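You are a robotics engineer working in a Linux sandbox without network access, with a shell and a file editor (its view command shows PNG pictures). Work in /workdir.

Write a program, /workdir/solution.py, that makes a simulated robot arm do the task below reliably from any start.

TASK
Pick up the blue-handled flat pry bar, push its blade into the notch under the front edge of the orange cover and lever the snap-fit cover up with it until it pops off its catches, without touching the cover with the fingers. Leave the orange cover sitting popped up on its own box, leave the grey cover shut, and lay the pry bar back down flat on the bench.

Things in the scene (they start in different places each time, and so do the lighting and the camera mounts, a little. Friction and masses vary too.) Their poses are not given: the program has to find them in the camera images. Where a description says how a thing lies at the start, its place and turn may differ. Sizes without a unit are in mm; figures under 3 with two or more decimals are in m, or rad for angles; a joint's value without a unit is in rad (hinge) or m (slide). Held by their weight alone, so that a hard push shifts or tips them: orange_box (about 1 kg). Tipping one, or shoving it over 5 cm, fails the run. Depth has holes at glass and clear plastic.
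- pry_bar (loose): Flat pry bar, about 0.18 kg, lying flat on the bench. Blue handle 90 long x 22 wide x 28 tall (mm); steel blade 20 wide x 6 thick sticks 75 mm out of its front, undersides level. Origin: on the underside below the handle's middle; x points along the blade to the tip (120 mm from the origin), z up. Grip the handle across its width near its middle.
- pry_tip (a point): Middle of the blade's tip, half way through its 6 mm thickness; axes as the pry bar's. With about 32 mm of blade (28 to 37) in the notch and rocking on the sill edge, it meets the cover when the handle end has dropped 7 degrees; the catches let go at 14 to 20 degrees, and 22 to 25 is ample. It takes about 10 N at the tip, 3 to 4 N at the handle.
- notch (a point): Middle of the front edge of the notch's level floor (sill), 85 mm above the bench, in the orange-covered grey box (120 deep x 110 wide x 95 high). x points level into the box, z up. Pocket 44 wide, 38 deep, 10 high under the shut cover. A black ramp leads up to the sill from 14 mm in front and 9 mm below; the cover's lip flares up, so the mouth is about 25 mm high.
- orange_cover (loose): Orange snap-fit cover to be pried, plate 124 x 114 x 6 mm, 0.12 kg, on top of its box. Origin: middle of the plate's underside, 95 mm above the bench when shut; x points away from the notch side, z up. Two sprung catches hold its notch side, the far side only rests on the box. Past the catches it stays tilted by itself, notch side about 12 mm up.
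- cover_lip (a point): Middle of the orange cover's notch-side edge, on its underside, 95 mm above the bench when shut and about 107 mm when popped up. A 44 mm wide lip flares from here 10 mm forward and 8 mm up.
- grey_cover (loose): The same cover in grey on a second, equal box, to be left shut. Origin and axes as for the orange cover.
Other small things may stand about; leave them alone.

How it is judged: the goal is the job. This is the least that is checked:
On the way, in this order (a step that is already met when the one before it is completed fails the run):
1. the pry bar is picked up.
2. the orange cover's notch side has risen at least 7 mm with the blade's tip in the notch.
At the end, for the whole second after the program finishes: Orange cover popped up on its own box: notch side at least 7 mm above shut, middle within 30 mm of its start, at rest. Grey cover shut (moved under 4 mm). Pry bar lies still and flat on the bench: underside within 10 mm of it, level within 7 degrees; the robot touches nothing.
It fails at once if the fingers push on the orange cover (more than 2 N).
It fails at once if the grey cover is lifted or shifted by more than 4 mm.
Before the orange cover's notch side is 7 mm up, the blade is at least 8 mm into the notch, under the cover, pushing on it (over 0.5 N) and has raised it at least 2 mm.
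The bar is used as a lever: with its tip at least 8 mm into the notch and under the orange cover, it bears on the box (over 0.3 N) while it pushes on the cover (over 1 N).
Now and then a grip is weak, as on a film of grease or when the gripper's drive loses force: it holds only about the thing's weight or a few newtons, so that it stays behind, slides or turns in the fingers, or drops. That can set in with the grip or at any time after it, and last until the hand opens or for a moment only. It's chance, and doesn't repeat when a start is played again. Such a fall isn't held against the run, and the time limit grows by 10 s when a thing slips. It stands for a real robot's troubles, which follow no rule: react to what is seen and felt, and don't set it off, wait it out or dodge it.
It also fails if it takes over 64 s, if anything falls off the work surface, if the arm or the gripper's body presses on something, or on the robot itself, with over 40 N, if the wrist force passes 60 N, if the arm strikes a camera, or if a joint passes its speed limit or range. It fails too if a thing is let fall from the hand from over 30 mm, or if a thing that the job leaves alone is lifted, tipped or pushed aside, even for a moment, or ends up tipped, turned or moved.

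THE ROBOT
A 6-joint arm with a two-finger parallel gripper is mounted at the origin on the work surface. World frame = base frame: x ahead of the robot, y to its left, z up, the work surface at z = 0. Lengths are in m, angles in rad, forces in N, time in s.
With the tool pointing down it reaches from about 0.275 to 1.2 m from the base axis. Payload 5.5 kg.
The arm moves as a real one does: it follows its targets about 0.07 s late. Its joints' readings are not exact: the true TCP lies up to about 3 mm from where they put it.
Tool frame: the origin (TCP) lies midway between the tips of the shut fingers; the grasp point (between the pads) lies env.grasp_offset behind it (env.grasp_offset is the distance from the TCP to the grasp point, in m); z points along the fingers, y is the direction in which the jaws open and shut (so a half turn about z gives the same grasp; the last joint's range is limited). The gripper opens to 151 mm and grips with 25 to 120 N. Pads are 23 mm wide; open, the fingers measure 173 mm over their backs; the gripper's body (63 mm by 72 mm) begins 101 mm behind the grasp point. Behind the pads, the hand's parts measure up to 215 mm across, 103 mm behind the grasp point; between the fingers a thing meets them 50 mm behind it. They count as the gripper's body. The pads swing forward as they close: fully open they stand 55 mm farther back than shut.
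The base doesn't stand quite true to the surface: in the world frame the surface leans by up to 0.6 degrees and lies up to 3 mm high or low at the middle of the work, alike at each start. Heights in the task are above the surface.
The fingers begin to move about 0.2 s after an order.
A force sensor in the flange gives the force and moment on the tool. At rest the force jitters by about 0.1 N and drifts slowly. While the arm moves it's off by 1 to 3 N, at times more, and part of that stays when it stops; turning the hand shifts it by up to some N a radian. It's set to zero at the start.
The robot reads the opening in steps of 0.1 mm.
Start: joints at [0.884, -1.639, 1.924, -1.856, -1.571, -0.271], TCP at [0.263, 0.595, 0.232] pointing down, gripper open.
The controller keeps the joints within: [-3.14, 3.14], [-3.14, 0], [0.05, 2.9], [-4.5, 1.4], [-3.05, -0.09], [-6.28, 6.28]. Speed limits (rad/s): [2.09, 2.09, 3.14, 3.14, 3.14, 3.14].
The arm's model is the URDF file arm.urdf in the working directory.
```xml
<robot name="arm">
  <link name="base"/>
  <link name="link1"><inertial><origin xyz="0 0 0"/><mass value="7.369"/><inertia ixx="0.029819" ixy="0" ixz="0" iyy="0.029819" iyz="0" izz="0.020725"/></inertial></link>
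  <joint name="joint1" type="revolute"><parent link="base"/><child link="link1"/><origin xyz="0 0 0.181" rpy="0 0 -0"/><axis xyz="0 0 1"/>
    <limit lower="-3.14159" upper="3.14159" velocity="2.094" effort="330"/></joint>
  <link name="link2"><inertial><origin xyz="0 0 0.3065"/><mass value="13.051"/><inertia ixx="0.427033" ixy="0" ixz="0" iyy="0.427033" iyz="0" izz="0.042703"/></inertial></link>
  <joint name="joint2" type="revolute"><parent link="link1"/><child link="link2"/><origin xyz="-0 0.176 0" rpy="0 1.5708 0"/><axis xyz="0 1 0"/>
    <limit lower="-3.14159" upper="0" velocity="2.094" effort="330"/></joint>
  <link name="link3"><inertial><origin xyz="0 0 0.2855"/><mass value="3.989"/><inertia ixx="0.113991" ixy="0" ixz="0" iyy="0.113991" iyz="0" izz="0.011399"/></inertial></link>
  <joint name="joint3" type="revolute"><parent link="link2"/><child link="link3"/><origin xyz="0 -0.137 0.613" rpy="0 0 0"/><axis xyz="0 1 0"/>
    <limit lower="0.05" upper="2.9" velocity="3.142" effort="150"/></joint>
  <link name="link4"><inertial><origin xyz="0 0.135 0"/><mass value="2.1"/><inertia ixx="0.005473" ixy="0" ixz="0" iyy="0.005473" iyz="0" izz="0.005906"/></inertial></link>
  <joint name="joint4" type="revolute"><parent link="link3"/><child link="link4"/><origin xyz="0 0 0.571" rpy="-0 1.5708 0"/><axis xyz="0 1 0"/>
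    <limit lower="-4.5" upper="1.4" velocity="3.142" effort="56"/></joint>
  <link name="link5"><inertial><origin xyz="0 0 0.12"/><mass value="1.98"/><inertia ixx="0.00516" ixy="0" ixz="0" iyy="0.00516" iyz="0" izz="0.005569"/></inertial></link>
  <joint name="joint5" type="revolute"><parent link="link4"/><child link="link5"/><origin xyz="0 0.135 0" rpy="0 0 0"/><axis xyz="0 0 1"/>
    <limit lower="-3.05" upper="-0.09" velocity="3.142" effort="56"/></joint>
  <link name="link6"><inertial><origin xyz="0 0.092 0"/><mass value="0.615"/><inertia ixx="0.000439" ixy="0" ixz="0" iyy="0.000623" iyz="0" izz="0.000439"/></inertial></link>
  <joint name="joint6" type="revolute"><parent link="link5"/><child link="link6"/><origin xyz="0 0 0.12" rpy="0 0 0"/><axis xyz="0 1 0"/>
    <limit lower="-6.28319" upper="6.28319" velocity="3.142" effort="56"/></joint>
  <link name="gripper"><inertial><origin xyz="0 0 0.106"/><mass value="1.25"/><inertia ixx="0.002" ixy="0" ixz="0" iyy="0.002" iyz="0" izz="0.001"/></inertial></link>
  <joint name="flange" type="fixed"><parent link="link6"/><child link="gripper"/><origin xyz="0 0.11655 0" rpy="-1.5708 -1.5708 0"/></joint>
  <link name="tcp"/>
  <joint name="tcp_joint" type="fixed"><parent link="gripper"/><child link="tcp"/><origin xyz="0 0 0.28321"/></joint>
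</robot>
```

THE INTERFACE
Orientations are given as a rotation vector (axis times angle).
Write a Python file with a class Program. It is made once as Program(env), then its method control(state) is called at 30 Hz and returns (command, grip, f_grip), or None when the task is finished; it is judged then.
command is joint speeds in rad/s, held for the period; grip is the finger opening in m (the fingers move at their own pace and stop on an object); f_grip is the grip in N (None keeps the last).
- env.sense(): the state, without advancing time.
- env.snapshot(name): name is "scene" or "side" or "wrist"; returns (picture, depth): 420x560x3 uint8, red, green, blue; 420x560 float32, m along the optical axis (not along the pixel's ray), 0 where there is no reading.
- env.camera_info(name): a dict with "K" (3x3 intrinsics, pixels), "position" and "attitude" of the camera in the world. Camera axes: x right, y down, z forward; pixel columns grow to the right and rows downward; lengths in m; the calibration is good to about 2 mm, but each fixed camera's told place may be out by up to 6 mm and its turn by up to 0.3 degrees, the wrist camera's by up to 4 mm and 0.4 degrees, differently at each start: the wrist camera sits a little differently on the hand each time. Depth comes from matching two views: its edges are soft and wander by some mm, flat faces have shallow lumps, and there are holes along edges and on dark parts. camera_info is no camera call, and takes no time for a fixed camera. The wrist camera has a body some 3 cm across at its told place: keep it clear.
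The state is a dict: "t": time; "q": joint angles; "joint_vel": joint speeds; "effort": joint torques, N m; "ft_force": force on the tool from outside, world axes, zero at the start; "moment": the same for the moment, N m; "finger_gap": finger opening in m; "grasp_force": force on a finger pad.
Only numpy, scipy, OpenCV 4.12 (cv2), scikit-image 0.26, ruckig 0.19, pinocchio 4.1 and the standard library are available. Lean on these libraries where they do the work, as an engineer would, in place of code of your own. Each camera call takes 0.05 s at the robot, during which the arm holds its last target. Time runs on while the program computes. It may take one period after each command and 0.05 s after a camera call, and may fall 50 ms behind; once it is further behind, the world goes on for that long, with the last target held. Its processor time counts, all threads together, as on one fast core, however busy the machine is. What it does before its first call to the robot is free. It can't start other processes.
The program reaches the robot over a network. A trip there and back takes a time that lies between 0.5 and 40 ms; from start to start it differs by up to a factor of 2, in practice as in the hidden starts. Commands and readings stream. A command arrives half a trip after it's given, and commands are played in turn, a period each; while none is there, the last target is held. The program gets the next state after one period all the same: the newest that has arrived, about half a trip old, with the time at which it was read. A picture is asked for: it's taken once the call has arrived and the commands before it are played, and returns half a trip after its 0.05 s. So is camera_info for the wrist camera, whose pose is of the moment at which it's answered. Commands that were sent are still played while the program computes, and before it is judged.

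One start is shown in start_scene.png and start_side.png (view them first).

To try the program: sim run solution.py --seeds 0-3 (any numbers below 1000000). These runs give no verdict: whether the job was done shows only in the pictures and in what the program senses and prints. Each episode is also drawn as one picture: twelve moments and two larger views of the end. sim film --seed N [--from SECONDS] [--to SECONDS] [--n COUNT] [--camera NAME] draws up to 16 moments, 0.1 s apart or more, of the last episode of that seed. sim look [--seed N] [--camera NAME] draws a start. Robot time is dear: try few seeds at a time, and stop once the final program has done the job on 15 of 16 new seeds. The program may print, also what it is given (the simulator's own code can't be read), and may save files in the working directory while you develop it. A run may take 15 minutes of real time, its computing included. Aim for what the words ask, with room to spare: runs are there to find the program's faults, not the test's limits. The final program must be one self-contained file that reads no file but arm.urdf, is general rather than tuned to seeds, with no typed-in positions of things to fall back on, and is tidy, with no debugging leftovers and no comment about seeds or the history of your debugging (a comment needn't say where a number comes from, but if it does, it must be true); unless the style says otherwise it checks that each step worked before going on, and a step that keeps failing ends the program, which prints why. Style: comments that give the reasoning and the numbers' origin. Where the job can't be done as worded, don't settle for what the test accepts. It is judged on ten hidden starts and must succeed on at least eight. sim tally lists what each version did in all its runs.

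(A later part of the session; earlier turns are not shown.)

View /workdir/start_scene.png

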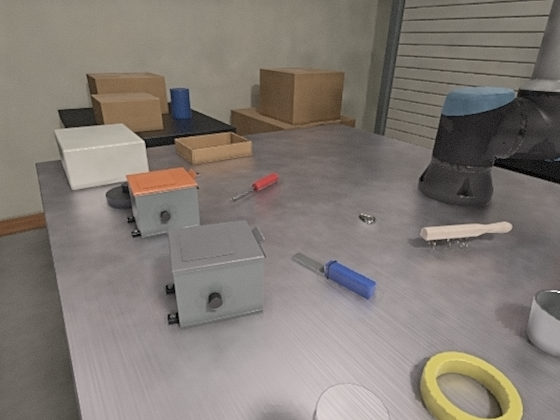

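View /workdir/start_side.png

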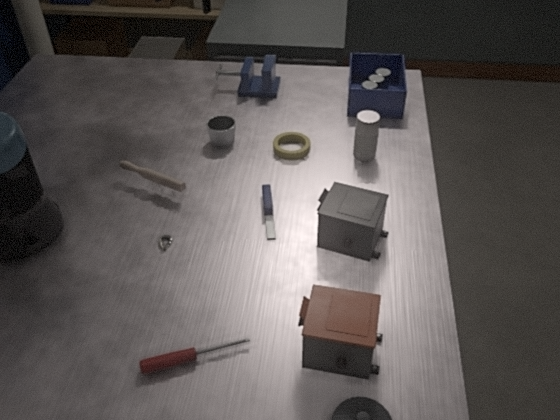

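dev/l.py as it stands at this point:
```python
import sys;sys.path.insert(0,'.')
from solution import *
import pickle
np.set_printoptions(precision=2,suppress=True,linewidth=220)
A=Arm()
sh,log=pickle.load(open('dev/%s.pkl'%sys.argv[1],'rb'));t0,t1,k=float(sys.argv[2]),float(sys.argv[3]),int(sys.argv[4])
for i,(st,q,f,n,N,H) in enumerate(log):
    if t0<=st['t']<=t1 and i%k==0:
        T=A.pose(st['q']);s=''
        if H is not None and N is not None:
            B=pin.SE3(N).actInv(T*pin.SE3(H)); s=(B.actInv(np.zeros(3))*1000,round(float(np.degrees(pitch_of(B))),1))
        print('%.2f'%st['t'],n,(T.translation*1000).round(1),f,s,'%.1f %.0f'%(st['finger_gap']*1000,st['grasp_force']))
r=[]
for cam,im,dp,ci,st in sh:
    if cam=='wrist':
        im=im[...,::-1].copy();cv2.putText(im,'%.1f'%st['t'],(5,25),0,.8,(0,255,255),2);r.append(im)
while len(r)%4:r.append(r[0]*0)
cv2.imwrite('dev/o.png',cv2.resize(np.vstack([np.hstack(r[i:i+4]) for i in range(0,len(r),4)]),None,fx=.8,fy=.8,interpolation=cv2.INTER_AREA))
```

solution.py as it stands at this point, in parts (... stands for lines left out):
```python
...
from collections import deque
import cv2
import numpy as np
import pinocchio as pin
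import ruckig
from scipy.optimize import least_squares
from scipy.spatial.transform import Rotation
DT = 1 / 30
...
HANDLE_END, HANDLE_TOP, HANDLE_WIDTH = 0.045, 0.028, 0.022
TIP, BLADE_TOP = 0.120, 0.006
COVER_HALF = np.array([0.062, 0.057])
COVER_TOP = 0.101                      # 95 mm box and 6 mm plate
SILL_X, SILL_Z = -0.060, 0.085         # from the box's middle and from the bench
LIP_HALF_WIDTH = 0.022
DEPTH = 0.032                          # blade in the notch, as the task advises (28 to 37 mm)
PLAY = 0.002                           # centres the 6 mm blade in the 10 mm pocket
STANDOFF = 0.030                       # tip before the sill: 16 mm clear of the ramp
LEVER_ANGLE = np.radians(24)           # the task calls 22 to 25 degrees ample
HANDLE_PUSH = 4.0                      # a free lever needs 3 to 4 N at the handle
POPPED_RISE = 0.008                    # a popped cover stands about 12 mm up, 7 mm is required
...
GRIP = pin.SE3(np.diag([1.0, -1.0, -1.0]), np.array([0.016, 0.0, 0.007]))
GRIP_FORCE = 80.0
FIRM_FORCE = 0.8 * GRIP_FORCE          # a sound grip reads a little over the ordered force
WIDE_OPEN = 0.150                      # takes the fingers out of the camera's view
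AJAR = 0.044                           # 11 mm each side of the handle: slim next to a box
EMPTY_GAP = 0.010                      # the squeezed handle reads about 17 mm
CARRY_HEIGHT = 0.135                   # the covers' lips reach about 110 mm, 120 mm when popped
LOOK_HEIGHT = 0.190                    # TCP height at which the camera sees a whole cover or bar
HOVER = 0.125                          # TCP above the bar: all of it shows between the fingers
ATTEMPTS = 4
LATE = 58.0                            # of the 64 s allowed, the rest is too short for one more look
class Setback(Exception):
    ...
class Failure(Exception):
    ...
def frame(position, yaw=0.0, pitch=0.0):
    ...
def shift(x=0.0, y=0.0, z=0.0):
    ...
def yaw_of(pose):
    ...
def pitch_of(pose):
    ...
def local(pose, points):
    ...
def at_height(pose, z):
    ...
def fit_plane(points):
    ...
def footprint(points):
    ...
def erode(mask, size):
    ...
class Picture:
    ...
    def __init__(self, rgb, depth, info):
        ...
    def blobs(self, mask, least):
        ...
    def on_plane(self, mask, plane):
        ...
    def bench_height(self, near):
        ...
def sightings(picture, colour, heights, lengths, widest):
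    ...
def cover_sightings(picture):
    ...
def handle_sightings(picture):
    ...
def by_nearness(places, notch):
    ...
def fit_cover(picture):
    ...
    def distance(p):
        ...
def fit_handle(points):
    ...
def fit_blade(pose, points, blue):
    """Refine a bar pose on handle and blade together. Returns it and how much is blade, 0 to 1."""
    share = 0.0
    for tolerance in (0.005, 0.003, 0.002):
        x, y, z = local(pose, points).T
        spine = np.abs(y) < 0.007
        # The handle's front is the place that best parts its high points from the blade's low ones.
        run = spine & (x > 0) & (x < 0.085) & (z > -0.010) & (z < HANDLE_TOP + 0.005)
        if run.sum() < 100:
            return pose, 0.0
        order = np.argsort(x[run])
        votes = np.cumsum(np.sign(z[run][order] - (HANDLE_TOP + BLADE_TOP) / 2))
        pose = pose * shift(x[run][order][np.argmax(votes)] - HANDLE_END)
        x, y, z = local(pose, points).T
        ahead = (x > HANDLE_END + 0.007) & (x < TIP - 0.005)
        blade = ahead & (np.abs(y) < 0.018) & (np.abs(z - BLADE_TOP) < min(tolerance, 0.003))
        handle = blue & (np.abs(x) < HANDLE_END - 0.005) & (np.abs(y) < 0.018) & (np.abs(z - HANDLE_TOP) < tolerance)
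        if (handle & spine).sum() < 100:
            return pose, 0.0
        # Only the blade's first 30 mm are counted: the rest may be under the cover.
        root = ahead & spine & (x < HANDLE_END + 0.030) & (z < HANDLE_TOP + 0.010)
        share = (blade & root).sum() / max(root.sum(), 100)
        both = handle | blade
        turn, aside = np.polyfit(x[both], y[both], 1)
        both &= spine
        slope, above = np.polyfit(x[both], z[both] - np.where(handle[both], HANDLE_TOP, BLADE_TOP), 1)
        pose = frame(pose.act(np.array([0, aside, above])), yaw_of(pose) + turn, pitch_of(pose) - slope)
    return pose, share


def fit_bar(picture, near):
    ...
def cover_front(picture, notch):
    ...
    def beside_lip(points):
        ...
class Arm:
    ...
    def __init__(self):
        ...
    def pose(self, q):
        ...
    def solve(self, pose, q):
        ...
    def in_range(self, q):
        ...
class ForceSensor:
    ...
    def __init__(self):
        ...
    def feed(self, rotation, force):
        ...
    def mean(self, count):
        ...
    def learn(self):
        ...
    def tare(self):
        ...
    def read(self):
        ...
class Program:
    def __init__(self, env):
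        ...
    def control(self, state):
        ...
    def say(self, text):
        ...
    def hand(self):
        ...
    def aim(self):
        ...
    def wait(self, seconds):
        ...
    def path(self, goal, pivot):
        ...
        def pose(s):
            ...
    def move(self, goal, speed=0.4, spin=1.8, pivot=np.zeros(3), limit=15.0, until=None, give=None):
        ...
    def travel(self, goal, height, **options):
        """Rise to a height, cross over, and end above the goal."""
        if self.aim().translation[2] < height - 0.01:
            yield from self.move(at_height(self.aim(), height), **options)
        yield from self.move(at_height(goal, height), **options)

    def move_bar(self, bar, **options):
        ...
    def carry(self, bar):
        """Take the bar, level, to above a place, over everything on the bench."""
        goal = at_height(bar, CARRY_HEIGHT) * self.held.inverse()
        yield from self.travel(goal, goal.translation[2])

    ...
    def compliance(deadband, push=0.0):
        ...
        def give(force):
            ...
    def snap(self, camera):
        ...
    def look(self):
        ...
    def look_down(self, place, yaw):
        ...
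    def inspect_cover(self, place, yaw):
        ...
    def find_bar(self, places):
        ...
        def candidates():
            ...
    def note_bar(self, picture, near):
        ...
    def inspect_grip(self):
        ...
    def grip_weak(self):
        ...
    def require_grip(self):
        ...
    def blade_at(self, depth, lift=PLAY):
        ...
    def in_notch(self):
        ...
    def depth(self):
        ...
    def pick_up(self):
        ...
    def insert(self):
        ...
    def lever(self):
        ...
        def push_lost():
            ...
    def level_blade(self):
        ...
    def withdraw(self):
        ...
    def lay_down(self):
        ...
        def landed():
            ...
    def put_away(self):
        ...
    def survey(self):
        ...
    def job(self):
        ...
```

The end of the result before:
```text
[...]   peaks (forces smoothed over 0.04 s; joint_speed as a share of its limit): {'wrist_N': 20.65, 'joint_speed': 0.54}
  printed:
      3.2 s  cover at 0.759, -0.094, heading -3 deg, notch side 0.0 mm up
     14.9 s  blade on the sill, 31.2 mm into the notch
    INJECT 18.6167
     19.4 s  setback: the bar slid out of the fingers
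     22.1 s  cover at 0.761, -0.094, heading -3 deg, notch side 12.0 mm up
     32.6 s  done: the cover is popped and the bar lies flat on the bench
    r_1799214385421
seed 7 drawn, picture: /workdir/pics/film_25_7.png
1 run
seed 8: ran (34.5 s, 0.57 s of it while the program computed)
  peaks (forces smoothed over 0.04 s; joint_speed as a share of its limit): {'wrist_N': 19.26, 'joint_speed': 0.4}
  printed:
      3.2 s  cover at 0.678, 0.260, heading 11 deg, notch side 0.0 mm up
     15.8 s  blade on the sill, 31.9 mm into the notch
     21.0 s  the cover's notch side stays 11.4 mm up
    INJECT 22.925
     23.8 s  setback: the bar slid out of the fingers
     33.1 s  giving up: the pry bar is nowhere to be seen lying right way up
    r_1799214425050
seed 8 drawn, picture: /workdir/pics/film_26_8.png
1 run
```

```bash
cd /workdir; sim film --seed 5 --from 10 --to 28.3 --n 16 --camera wrist; python3 dev/l.py r_1799214425050 0 0 1; cp dev/o.png dev/o0.png;  python3 dev/l.py r_1799214385421 0 0 1; ls -t pics | head -2
```

View /workdir/pics/film_23_5.png

View /workdir/dev/o0.png

View /workdir/dev/o.png

```text
picture: /workdir/pics/part_0_5.png
0.00 survey/wait [262.6 594.6 232. ] [0. 0. 0.]  150.8 0
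0.00 survey/wait [262.6 594.6 232. ] [0. 0. 0.]  150.8 0
part_0_5.png
film_26_8.png
```

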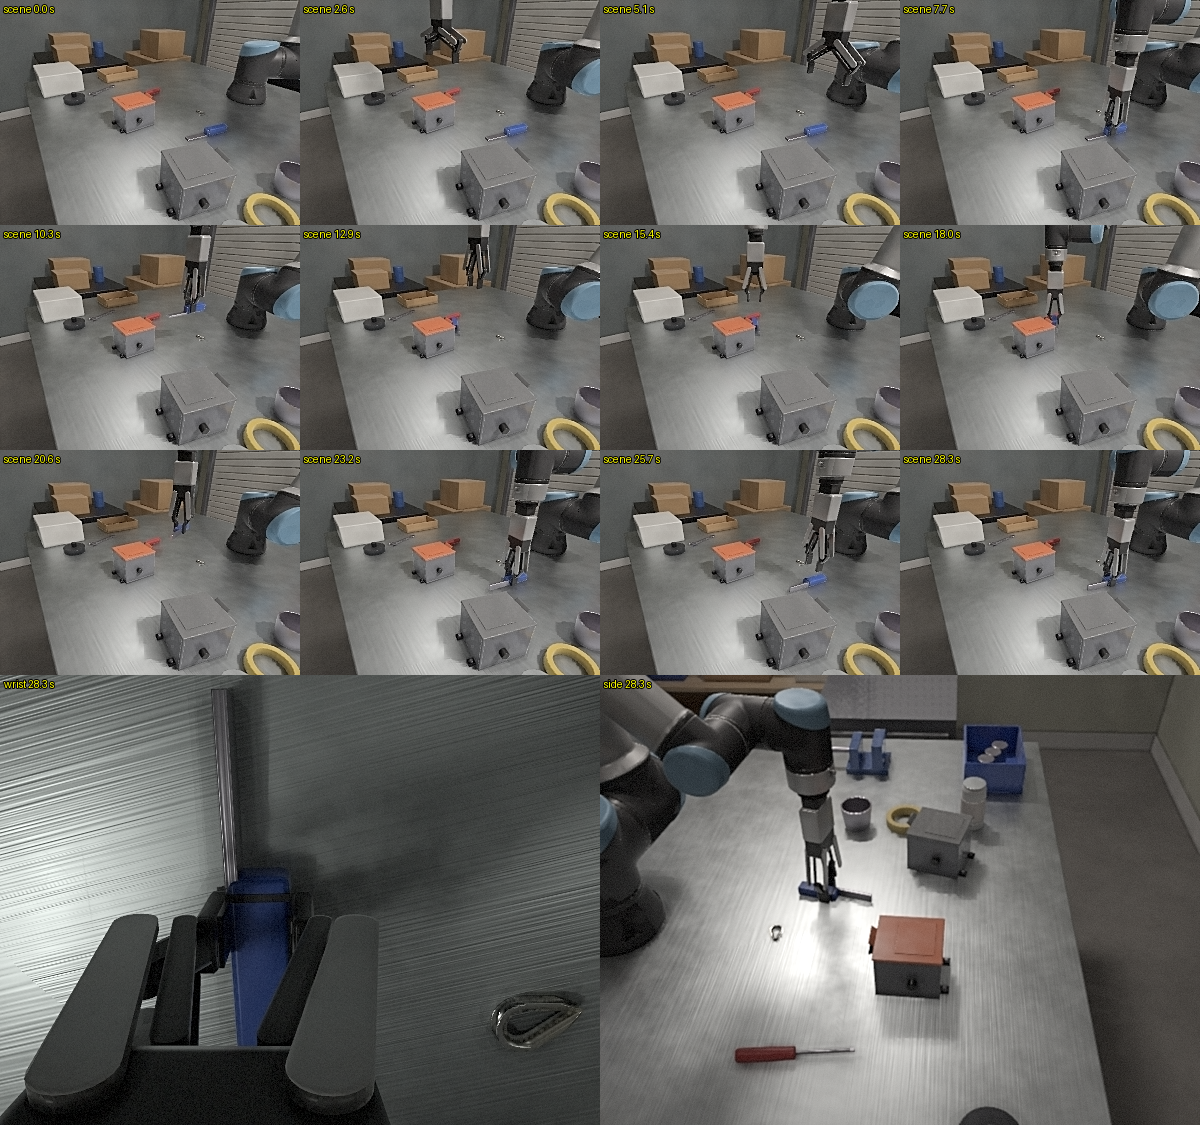

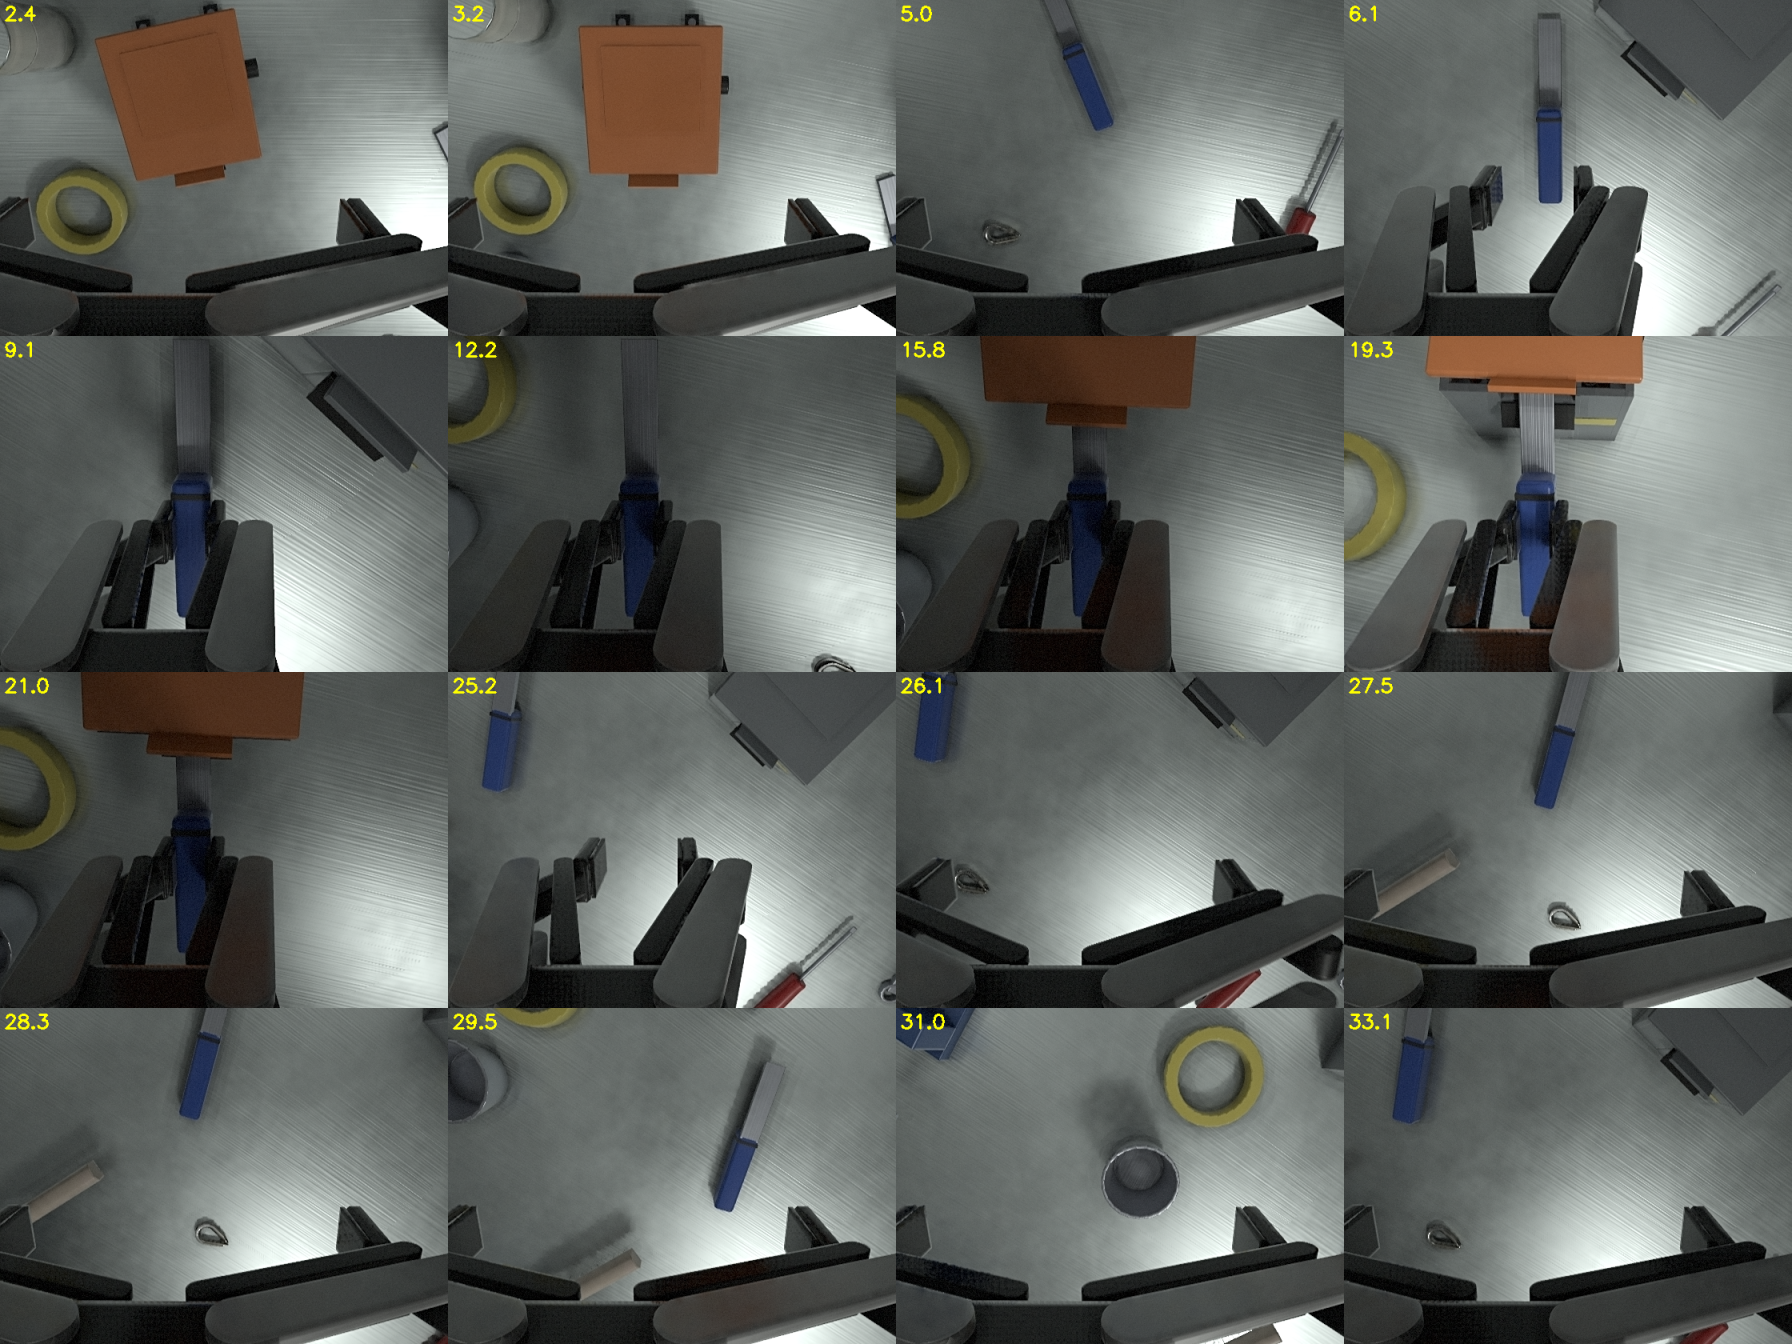

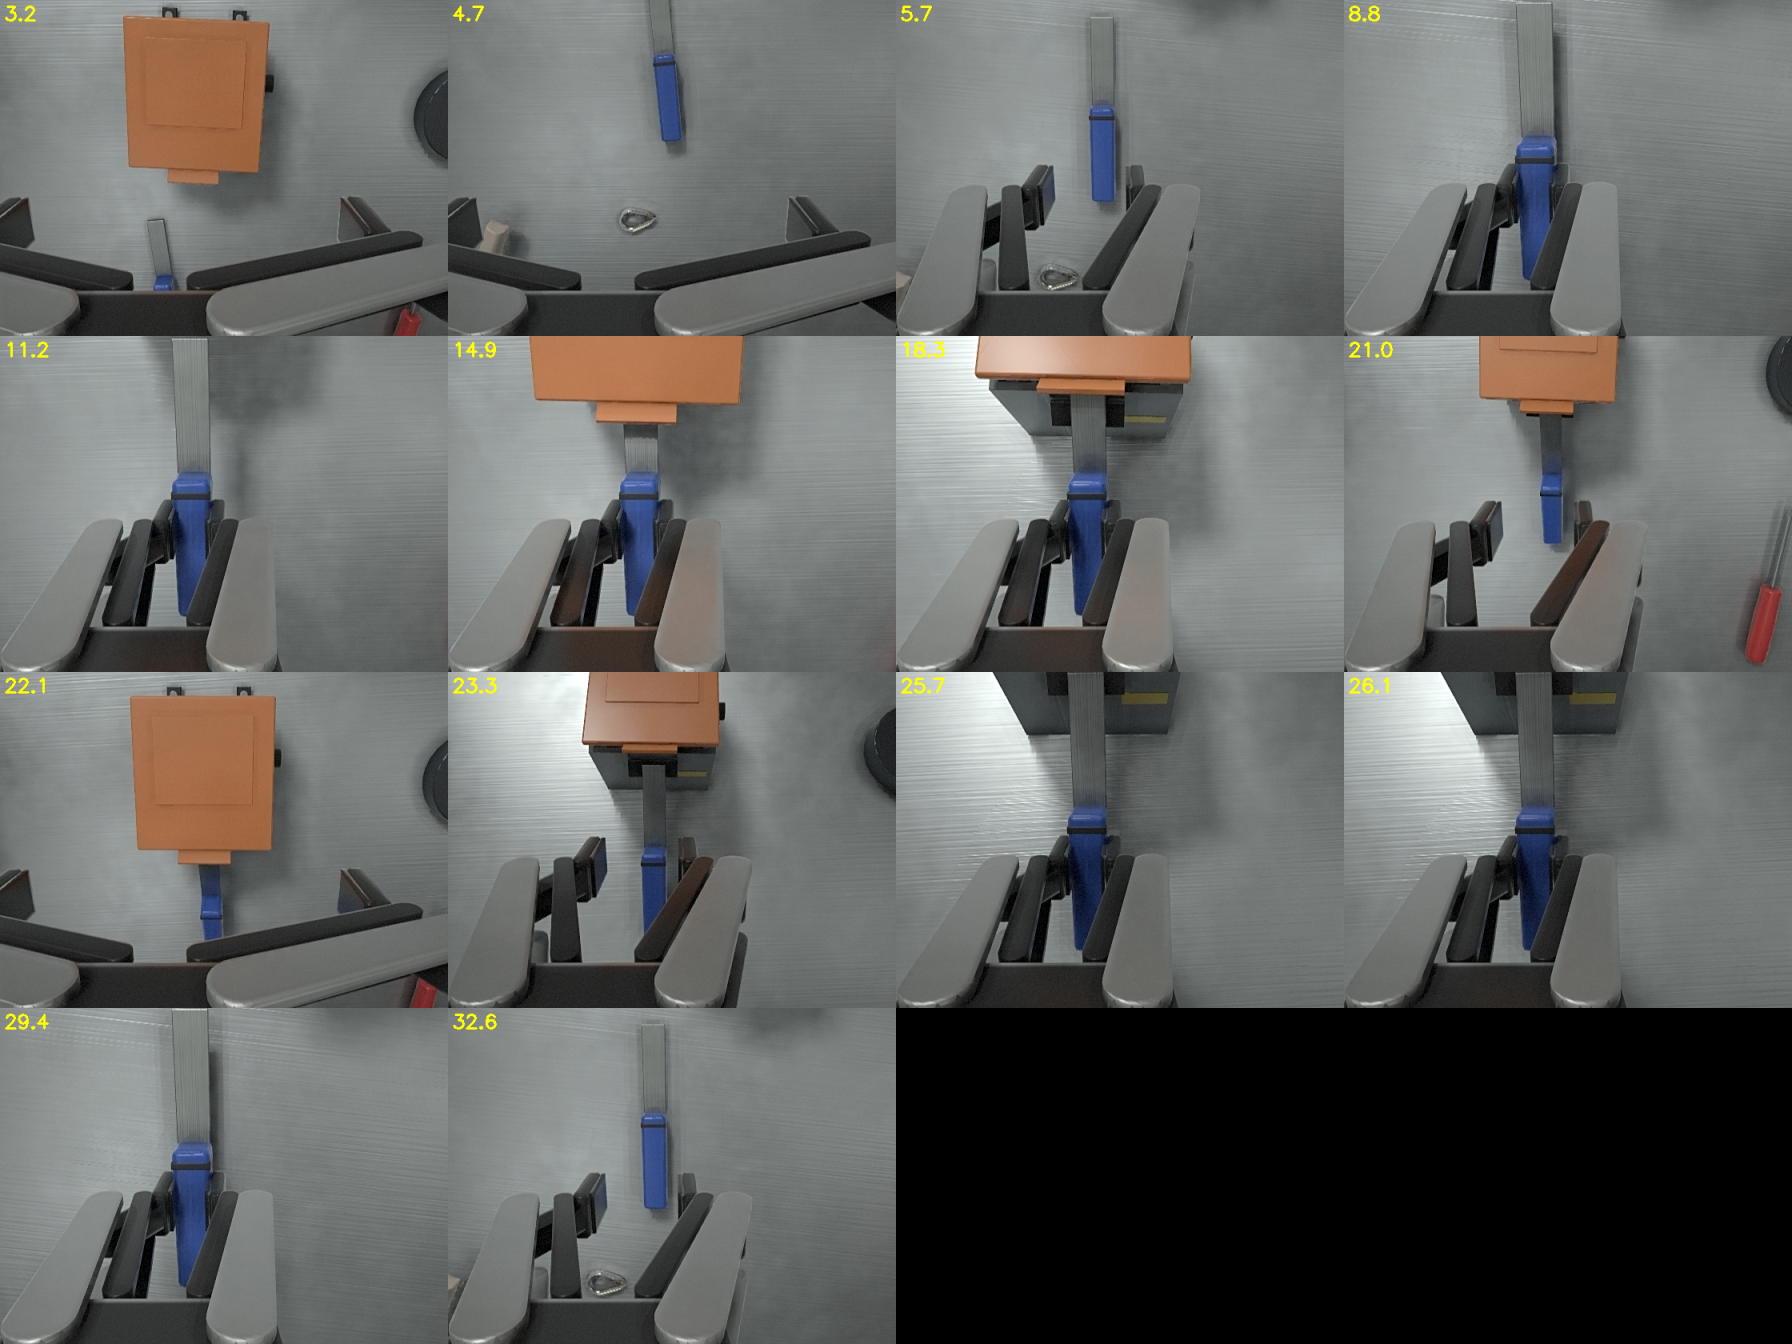

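```bash
cd /workdir; python3 - <<'E'
s=open('solution.py').read()
def rep(a,b):
    global s
    assert a in s,a;s=s.replace(a,b)
rep('''        root = ahead & spine & (x < HANDLE_END + 0.030) & (z < HANDLE_TOP + 0.010)
        share = (blade & root).sum() / max(root.sum(), 100)
''','''        # It must also stand above its flanks, or the bench would pass for it when the bar is on its side.
        root = ahead & (x < HANDLE_END + 0.030) & (z < HANDLE_TOP + 0.010)
        level, flanks = np.abs(z - BLADE_TOP) < tolerance, (np.abs(y) > 0.016) & (np.abs(y) < 0.030)
        share = np.subtract(*((root & part & level).sum() / max((root & part).sum(), 100) for part in (spine, flanks)))
''')
rep('''        """Rise to a height, cross over, and end above the goal."""
        if self.aim().translation[2] < height - 0.01:
            yield from self.move(at_height(self.aim(), height), **options)
        yield from self.move(at_height(goal, height), **options)
''','''        """Rise to a height, cross over, and end above the goal. Returns True if stopped early."""
        if self.aim().translation[2] < height - 0.01 and (yield from self.move(at_height(self.aim(), height), **options)):
            return True
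        return (yield from self.move(at_height(goal, height), **options))
''')
rep('''over everything on the bench."""
        goal = at_height(bar, CARRY_HEIGHT) * self.held.inverse()
        yield from self.travel(goal, goal.translation[2])
''','''over everything on the bench. A bar that falls
        at speed tumbles, so the hand brakes when the grip weakens and goes on slowly."""
        goal = at_height(bar, CARRY_HEIGHT) * self.held.inverse()
        if self.grip_weak():
            yield from self.travel(goal, goal.translation[2], speed=0.15, spin=1.0)
        elif (yield from self.travel(goal, goal.translation[2], speed=0.3, until=self.grip_weak)):
            raise Setback("the pad force fell on the way")
''')
open('solution.py','w').write(s)
E
cat > dev/t5.py <<'E'
import sys;sys.path.insert(0,'.')
from solution import *
import pickle
A=Arm();sh,log=pickle.load(open('dev/r_1799214385421.pkl','rb'))
for i in (4,6):
    cam,im,dp,ci,st=sh[i];p=Picture(im,dp,ci);P=local(A.pose(st['q']),p.points[erode(p.valid,5)&~p.blue])*1000
    P=P[(abs(P[:,0])<22)&(P[:,2]<3)&(abs(P[:,1])<90)];print(st['finger_gap'])
    for z in range(0,-130,-8):
        y=P[(P[:,2]<z)&(P[:,2]>z-8),1]
        if len(y)>5:print(z,np.percentile(y,[1,99]).round(1))
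E
python3 dev/t5.py; cat solution.py dev/rec.txt > dev/rec.py; sim run dev/rec.py --seeds 9-14 | grep -v drawn
```

```text
0.043981
0 [-27.1  50.9]
-8 [-29.6  41.7]
-16 [-30.6  29.8]
-24 [-30.3  29.6]
-32 [-30.7  29.3]
-40 [-37.8  35.7]
-48 [-43.9  36.6]
-56 [-47.6  44.8]
-64 [-50.7  50.7]
-72 [-52.9  49.7]
-80 [-50.7  47.6]
-88 [-48.3  45.8]
-96 [-45.6  43.5]
-104 [-42.2  42.1]
-112 [-42.1  39.4]
-120 [-38.9  36.7]
-128 [-37.4  34.2]
0.017304
0 [-20.3  16.8]
-8 [-17.4  16.7]
-16 [-18.5  15.9]
-24 [-18.2  16. ]
-32 [-19.3  15.8]
-40 [-24.6  21. ]
-48 [-32.   23.3]
-56 [-40.   28.1]
-64 [-40.7  37.8]
-72 [-40.2  32.7]
-80 [-39.9  24.5]
-88 [-38.   32.1]
-96 [-32.5  32.2]
-104 [-35.2  33. ]
-112 [-35.7  32.1]
-120 [-34.4  30. ]
-128 [-35.   31.4]
seed 9: ran (33.69 s, 0.57 s of it while the program computed)
  peaks (forces smoothed over 0.04 s; joint_speed as a share of its limit): {'wrist_N': 18.59, 'joint_speed': 0.6}
  printed:
      4.0 s  cover at 0.726, -0.103, heading 11 deg, notch side 0.0 mm up
     17.1 s  blade on the sill, 32.5 mm into the notch
     22.2 s  the cover's notch side stays 11.6 mm up
     32.3 s  cover at 0.728, -0.103, heading 12 deg, notch side 11.9 mm up
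     32.3 s  done: the cover is popped and the bar lies flat on the bench
    r_1799214586008
seed 10: ran (31.85 s, 0.62 s of it while the program computed)
  peaks (forces smoothed over 0.04 s; joint_speed as a share of its limit): {'wrist_N': 19.07, 'joint_speed': 0.57}
  printed:
      2.6 s  cover at 0.654, 0.113, heading -5 deg, notch side 0.0 mm up
     15.6 s  blade on the sill, 32.3 mm into the notch
     20.7 s  the cover's notch side stays 11.4 mm up
     30.4 s  cover at 0.656, 0.113, heading -5 deg, notch side 11.8 mm up
     30.4 s  done: the cover is popped and the bar lies flat on the bench
    r_1799214584513
seed 11: ran (34.46 s, 0.65 s of it while the program computed)
  peaks (forces smoothed over 0.04 s; joint_speed as a share of its limit): {'wrist_N': 17.16, 'joint_speed': 0.61}
  printed:
      2.7 s  cover at 0.745, 0.151, heading -8 deg, notch side 0.0 mm up
     16.8 s  blade on the sill, 32.3 mm into the notch
     21.9 s  the cover's notch side stays 11.4 mm up
     33.0 s  cover at 0.747, 0.151, heading -8 deg, notch side 11.9 mm up
     33.0 s  done: the cover is popped and the bar lies flat on the bench
    r_1799214586946
seed 12: ran (42.2 s, 0.95 s of it while the program computed)
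  peaks (forces smoothed over 0.04 s; joint_speed as a share of its limit): {'wrist_N': 19.62, 'joint_speed': 0.38}
  printed:
      3.3 s  cover at 0.736, -0.155, heading -4 deg, notch side 0.0 mm up
     11.5 s  the bar moved in the fingers by 4.5 mm and 0.1 deg
     11.5 s  setback: the grip is not firm (pad force 87 N)
     26.7 s  blade on the sill, 31.7 mm into the notch
     31.9 s  the cover's notch side stays 10.9 mm up
     40.7 s  cover at 0.741, -0.155, heading -4 deg, notch side 11.8 mm up
     40.7 s  done: the cover is popped and the bar lies flat on the bench
    r_1799214596624
seed 13: ran (35.01 s, 0.67 s of it while the program computed)
  peaks (forces smoothed over 0.04 s; joint_speed as a share of its limit): {'wrist_N': 19.4, 'joint_speed': 0.56}
  printed:
      3.4 s  cover at 0.660, -0.215, heading -2 deg, notch side 0.0 mm up
     17.6 s  blade on the sill, 32.5 mm into the notch
     22.7 s  the cover's notch side stays 11.1 mm up
     33.6 s  cover at 0.663, -0.215, heading -1 deg, notch side 12.0 mm up
     33.6 s  done: the cover is popped and the bar lies flat on the bench
    r_1799214617312
seed 14: ran (36.4 s, 0.74 s of it while the program computed)
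  peaks (forces smoothed over 0.04 s; joint_speed as a share of its limit): {'wrist_N': 17.38, 'joint_speed': 0.56}
  printed:
      4.3 s  cover at 0.726, -0.228, heading 14 deg, notch side 0.0 mm up
     18.8 s  blade on the sill, 31.8 mm into the notch
     24.0 s  the cover's notch side stays 12.0 mm up
     35.0 s  cover at 0.727, -0.228, heading 14 deg, notch side 12.0 mm up
     35.0 s  done: the cover is popped and the bar lies flat on the bench
    r_1799214620510
6 run
```

```bash
cd /workdir; python3 dev/l.py r_1799214596624 7 17 3 | cut -c1-170
```

```text
7.08 pick_up/move [472.2 -68.6  28.7] [0.78 0.17 0.6 ]  44.0 0
7.17 pick_up/move [472.1 -68.6  22.7] [-0.5  -0.38  0.47]  44.0 0
7.28 pick_up/move [472.1 -68.5  16.7] [-0.27 -0.35  0.88]  44.0 0
7.38 pick_up/move [472.  -68.5  10.9] [ 0.15 -0.6   0.65]  44.0 0
7.47 pick_up/move [471.9 -68.5   7.4] [ 0.2  -0.56  0.41]  44.0 0
7.58 pick_up/wait [472.  -68.5   6.7] [ 0.15 -0.55  0.42]  44.0 0
7.67 pick_up/wait [472.1 -68.5   6.8] [ 0.12 -0.57  0.67]  44.0 0
7.78 pick_up/wait [472.1 -68.5   6.8] [-0.05 -0.7   0.66]  36.4 0
7.88 pick_up/wait [472.2 -68.6   6.9] [-4.54  0.72 18.84]  20.8 26
7.97 pick_up/wait [473.  -69.1   7.7] [-0.82 -0.62 13.65]  17.1 83
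8.07 pick_up/wait [473.  -69.1   7.7] [-1.   -0.3  13.91]  17.1 83
8.18 pick_up/move [473.  -69.1   7.7] [-0.53 -0.68 13.4 ] (array([ 195.77, -125.61,   86.47]), -0.1) 17.1 83
8.28 pick_up/move [472.3 -68.7   8.1] [ 0.79 -0.52 -1.09] (array([ 196.31, -126.1 ,   86.44]), -0.1) 17.1 82
8.38 pick_up/move [471.7 -68.3  12.4] [-0.02 -0.58 -2.86] (array([ 196.74, -126.5 ,   82.37]), -0.0) 17.1 82
8.47 pick_up/move [471.9 -68.4  20. ] [ 0.05  0.28 -1.84] (array([ 196.6 , -126.4 ,   74.68]), -0.0) 17.1 82
8.57 pick_up/move [472.1 -68.6  25.6] [ 0.18 -0.12 -1.11] (array([ 196.4 , -126.24,   68.96]), -0.1) 17.1 82
8.68 pick_up/require_grip/inspect_grip/look/wait [472.1 -68.6  26.9] [ 0.12  0.16 -1.49] (array([ 196.41, -126.25,   67.67]), -0.1) 17.1 82
8.78 pick_up/require_grip/inspect_grip/look/wait [472.  -68.5  26.8] [ 0.1   0.32 -1.81] (array([ 196.53, -126.35,   67.86]), -0.0) 17.1 82
8.88 pick_up/require_grip/inspect_grip/look/wait [471.9 -68.5  26.7] [-0.11  0.23 -1.63] (array([ 196.56, -126.37,   67.93]), -0.0) 17.1 82
9.12 insert/carry/travel/move [471.9 -68.5  26.7] [ 0.08 -0.21  0.06] (array([ 199.29, -123.74,   68.81]), -0.1) 17.1 82
9.22 insert/carry/travel/move [471.7 -68.3  28.4] [ 0.21 -0.64 -1.13] (array([ 199.48, -123.87,   67.29]), -0.1) 17.1 82
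9.32 insert/carry/travel/move [471.4 -68.2  37.6] [ 0.34 -0.05 -2.15] (array([ 199.68, -124.04,   58.22]), -0.1) 17.1 82
9.43 insert/carry/travel/move [471.4 -68.2  56.9] [-0.43 -0.59 -2.34] (array([ 199.65, -124.05,   38.92]), -0.1) 17.1 82
9.53 insert/carry/travel/move [471.7 -68.3  84.5] [ 0.59 -0.19 -0.39] (array([ 199.34, -123.88,   11.23]), -0.1) 17.1 82
9.62 insert/carry/travel/move [472.2 -68.6 112.4] [ 0.93 -0.16  1.73] (array([ 198.84, -123.54,  -16.96]), -0.1) 17.1 82
9.72 insert/carry/travel/move [472.5 -68.7 132.2] [ 0.54 -0.84  1.61] (array([ 198.53, -123.32,  -37.  ]), -0.2) 17.1 82
9.82 insert/carry/travel/move [472.5 -68.7 141.8] [ 0.52 -0.1   1.5 ] (array([ 198.49, -123.3 ,  -46.62]), -0.2) 17.1 82
9.93 insert/carry/travel/move [472.2 -68.6 143.4] [ 0.3  -0.68  0.05] (array([ 198.73, -123.45,  -48.07]), -0.2) 17.1 82
10.03 insert/carry/travel/move [473.2 -69.8 143.1] [-0.71  0.6   0.05] (array([ 198.68, -121.25,  -47.51]), -0.1) 17.1 82
10.12 insert/carry/travel/move [479.6 -76.6 143. ] [-0.75  0.97 -0.62] (array([ 196.52, -108.68,  -47.43]), -0.1) 17.1 82
10.22 insert/carry/travel/move [492.9 -90.6 143.1] [-0.8   0.42 -0.07] (array([190.35, -83.52, -47.42]), -0.1) 17.1 82
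10.32 insert/carry/travel/move [ 510.8 -109.7  143.2] [ 1.32 -0.8  -0.55] (array([178.69, -51.09, -47.38]), -0.1) 17.1 82
10.43 insert/carry/travel/move [ 527.4 -127.4  143.1] [ 0.86 -1.15  0.37] (array([164.71, -22.97, -47.25]), -0.0) 17.1 82
10.53 insert/carry/travel/move [ 537.8 -138.5  143.1] [ 1.22 -1.59  0.27] (array([154.4 ,  -6.25, -47.09]), 0.0) 17.1 82
10.62 insert/move_bar/move [ 541.6 -142.6  143.1] [ 1.21 -1.05 -0.09] (array([150.35,  -0.36, -47.07]), 0.0) 17.1 82
10.72 insert/move_bar/move [ 541.9 -142.8  142.8] [ 0.22 -0.37  0.4 ] (array([150.07,   0.04, -46.85]), 0.0) 15.8 87
10.82 insert/move_bar/move [ 542.2 -142.9  139.4] [ 0.3  -0.75  2.25] (array([149.75,   0.14, -43.53]), -0.0) 15.8 87
10.93 insert/move_bar/move [ 542.2 -142.9  127.8] [-0.06 -0.55  1.53] (array([149.76,   0.12, -31.91]), -0.0) 15.8 87
11.03 insert/move_bar/move [ 541.9 -142.8  112.8] [ 1.13 -0.43  0.71] (array([150.06,  -0.04, -16.87]), 0.0) 15.8 87
11.12 insert/move_bar/move [ 541.6 -142.6  101.2] [ 0.46 -0.73 -0.84] (array([150.41,  -0.2 ,  -5.16]), 0.0) 15.8 87
11.22 insert/require_grip/inspect_grip/look/wait [ 541.4 -142.5   97.5] [ 0.22 -1.25 -0.86] (array([150.55,  -0.27,  -1.42]), 0.1) 15.8 87
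11.32 insert/require_grip/inspect_grip/look/wait [ 541.7 -142.7   97.6] [ 0.16 -1.1   0.14] (array([150.24,  -0.12,  -1.62]), 0.0) 15.8 87
11.43 insert/require_grip/inspect_grip/look/wait [ 541.8 -142.7   97.8] [-0.13 -1.11  0.46] (array([150.16,  -0.08,  -1.78]), 0.0) 15.8 87
11.66 put_away/inspect_grip/look/wait [ 541.8 -142.7   97.8] [ 0.08 -1.07  0.37] (array([150.19,  -0.53,   2.87]), 0.1) 15.8 87
11.76 put_away/inspect_grip/look/wait [ 541.8 -142.7   97.8] [-0.02 -1.12  0.34] (array([150.19,  -0.53,   2.86]), 0.1) 15.8 87
11.86 put_away/lay_down/carry/travel/move [ 541.8 -142.7   97.8] [ 0.08 -1.09  0.44] (array([150.18,  -0.55,   2.87]), 0.1) 15.8 87
12.09 put_away/lay_down/carry/travel/move [ 541.8 -142.7   97.9] [ 0.31 -1.17  0.13] (array([150.23,  -0.58,   2.76]), 0.1) 15.8 87
12.19 put_away/lay_down/carry/travel/move [ 541.5 -142.5  101.4] [ 0.34 -1.02 -1.74] (array([150.55,  -0.73,  -0.62]), 0.1) 15.8 87
12.29 put_away/lay_down/carry/travel/move [ 541.4 -142.5  113.6] [ 0.4  -0.48 -1.23] (array([150.68,  -0.79, -12.78]), 0.1) 15.8 87
12.39 put_away/lay_down/carry/travel/move [ 541.8 -142.7  130.9] [ 0.48 -0.68  0.05] (array([150.28,  -0.58, -30.24]), 0.1) 15.8 87
12.49 put_away/lay_down/carry/travel/move [ 542.2 -142.9  144. ] [ 0.68 -0.22  1.92] (array([149.79,  -0.33, -43.41]), 0.0) 15.8 87
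12.59 put_away/lay_down/carry/travel/move [ 542.2 -142.9  147.9] [ 0.04 -0.09  0.91] (array([149.78,  -0.32, -47.36]), 0.0) 15.8 87
12.69 put_away/lay_down/carry/travel/move [ 541.5 -142.3  147.8] [ 0.27 -0.67 -0.21] (array([150.57,  -1.23, -47.16]), 0.1) 15.8 87
12.79 put_away/lay_down/carry/travel/move [ 537.  -137.8  147.6] [ 1.43 -1.81  0.58] (array([155.34,  -8.17, -46.98]), 0.1) 15.8 87
12.89 put_away/lay_down/carry/travel/move [ 525.7 -126.3  147.6] [ 2.04 -1.78  0.88] (array([166.14, -26.4 , -46.97]), 0.1) 15.8 87
12.99 put_away/lay_down/carry/travel/move [ 508.5 -108.7  147.6] [ 1.18 -0.99 -0.61] (array([179.78, -56.19, -47.01]), 0.0) 15.8 87
13.09 put_away/lay_down/carry/travel/move [490.7 -90.4 147.6] [0.09 0.04 0.3 ] (array([190.14, -89.23, -47.03]), 0.0) 15.8 87
13.19 put_away/lay_down/carry/travel/move [478.1 -77.5 147.5] [-0.46  0.46  0.11] (array([ 194.97, -113.66,  -47.11]), -0.0) 15.8 87
13.29 put_away/lay_down/carry/travel/move [472.4 -71.7 147.6] [-1.02  0.85  0.15] (array([ 196.39, -124.88,  -47.23]), -0.0) 15.8 87
13.39 put_away/lay_down/move_bar/move [471.7 -71.  147.6] [ 0.05 -0.15  0.15] (array([ 196.49, -126.5 ,  -47.28]), -0.0) 15.8 87
13.49 put_away/lay_down/move_bar/move [471.9 -71.2 146. ] [-0.02 -0.54  1.23] (array([ 196.27, -126.25,  -45.74]), -0.1) 15.8 87
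13.59 put_away/lay_down/move_bar/move [472.2 -71.3 136.6] [ 0.44 -0.71  2.84] (array([ 196.05, -126.02,  -36.52]), -0.1) 15.8 87
13.69 put_away/lay_down/move_bar/move [472.3 -71.4 117.6] [-0.8  -1.    2.04] (array([ 195.98, -125.95,  -17.51]), -0.1) 15.8 87
13.79 put_away/lay_down/move_bar/move [472.  -71.2  92.9] [-0.02 -0.92  0.74] (array([ 196.29, -126.2 ,    7.41]), -0.1) 15.8 87
13.89 put_away/lay_down/move_bar/move [471.7 -71.1  68.1] [ 0.01 -0.54  1.29] (array([ 196.52, -126.38,   32.28]), -0.0) 15.8 87
13.99 put_away/lay_down/move_bar/move [471.3 -70.8  48.6] [ 0.35 -0.38 -1.4 ] (array([ 196.88, -126.65,   52.  ]), 0.0) 15.8 87
14.09 put_away/lay_down/move_bar/move [471.2 -70.8  38.9] [ 0.69 -0.37 -1.  ] (array([ 196.98, -126.71,   61.82]), 0.0) 15.8 87
14.19 put_away/lay_down/inspect_grip/look/wait [471.4 -70.9  37.1] [ 0.18 -0.26  0.36] (array([ 196.82, -126.58,   63.45]), 0.0) 15.8 87
14.29 put_away/lay_down/inspect_grip/look/wait [471.6 -71.   37.3] [ 0.29 -0.27  0.69] (array([ 196.61, -126.41,   63.1 ]), -0.0) 15.8 87
14.39 put_away/lay_down/move [471.7 -71.1  37.4] [-0.07  0.06 -0.1 ] (array([ 196.98, -126.13,   63.08]), 0.0) 15.8 87
14.63 put_away/lay_down/move [471.7 -71.1  37.4] [-0.14 -0.06  0.09] (array([ 196.97, -126.12,   63.09]), 0.0) 15.8 87
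14.73 put_away/lay_down/move [471.8 -71.2  36.2] [ 0.14 -0.09  0.49] (array([ 196.87, -126.04,   64.2 ]), 0.0) 15.8 87
14.83 put_away/lay_down/move [471.9 -71.2  32.3] [ 0.28 -0.05  0.71] (array([ 196.8 , -126.07,   68.08]), 0.0) 15.8 87
14.93 put_away/lay_down/move [471.8 -71.2  27.3] [-0.27 -0.18 -0.09] (array([ 196.77, -126.21,   73.08]), -0.0) 15.8 87
15.03 put_away/lay_down/move [471.8 -71.2  22.3] [-0.02 -0.6  -0.58] (array([ 196.7 , -126.28,   78.09]), -0.0) 15.8 87
15.13 put_away/lay_down/move [471.8 -71.2  17.5] [ 0.11 -0.27 -0.93] (array([ 196.66, -126.36,   82.85]), -0.0) 15.8 87
15.23 put_away/lay_down/move [471.7 -71.1  14.7] [-0.29 -0.24 -0.98] (array([ 196.69, -126.45,   85.67]), -0.0) 15.8 87
15.33 put_away/lay_down/move [471.8 -71.2  14.3] [-0.39 -0.58 -0.63] (array([ 196.64, -126.43,   86.09]), -0.0) 15.8 87
15.43 put_away/lay_down/move [471.9 -71.2  14.3] [-0.26 -0.35 -0.5 ] (array([ 196.58, -126.38,   86.03]), -0.0) 15.8 87
15.53 put_away/lay_down/move [471.9 -71.2  14. ] [-0.22 -0.16 -0.35] (array([ 196.56, -126.36,   86.3 ]), -0.0) 15.8 87
15.63 put_away/lay_down/move [471.9 -71.2  13.5] [-0.35 -0.09 -0.38] (array([ 196.57, -126.37,   86.78]), -0.0) 15.8 87
15.73 put_away/lay_down/move [471.9 -71.2  13. ] [-0.3  -0.12 -0.19] (array([ 196.57, -126.37,   87.29]), -0.0) 15.8 87
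15.83 put_away/lay_down/move [471.9 -71.2  12.5] [-0.4  -0.13 -0.26] (array([ 196.57, -126.37,   87.79]), -0.0) 15.8 87
15.93 put_away/lay_down/move [472.2 -71.4  12.3] [-2.21  0.71  8.68] (array([ 196.33, -126.14,   87.83]), -0.1) 15.8 89
16.03 put_away/wait [472.6 -71.6  12.3] [-3.09  1.14 13.39]  15.8 89
16.13 put_away/wait [472.6 -71.7  12.3] [-3.27  0.95 12.68]  15.8 89
16.23 put_away/wait [472.5 -71.6  12.2] [-1.72  0.29  5.95]  18.6 53
16.33 put_away/wait [472.1 -71.3  11.8] [-0.08 -0.14  1.52]  34.1 0
16.43 put_away/wait [472.  -71.3  11.8] [-0.22 -0.21  1.51]  44.0 0
16.53 put_away/move [472.  -71.3  11.8] [ 0.18  0.02 -0.07]  44.0 0
16.63 put_away/move [471.8 -71.2  13.4] [ 0.23  0.18 -1.45]  44.0 0
16.73 put_away/move [471.5 -71.1  22.7] [ 0.66 -0.29 -2.09]  44.0 0
16.83 put_away/move [471.5 -71.   42. ] [-0.13  0.18 -2.04]  44.0 0
16.93 put_away/move [471.8 -71.2  70.1] [ 0.28 -0.02 -0.93]  44.0 0
```

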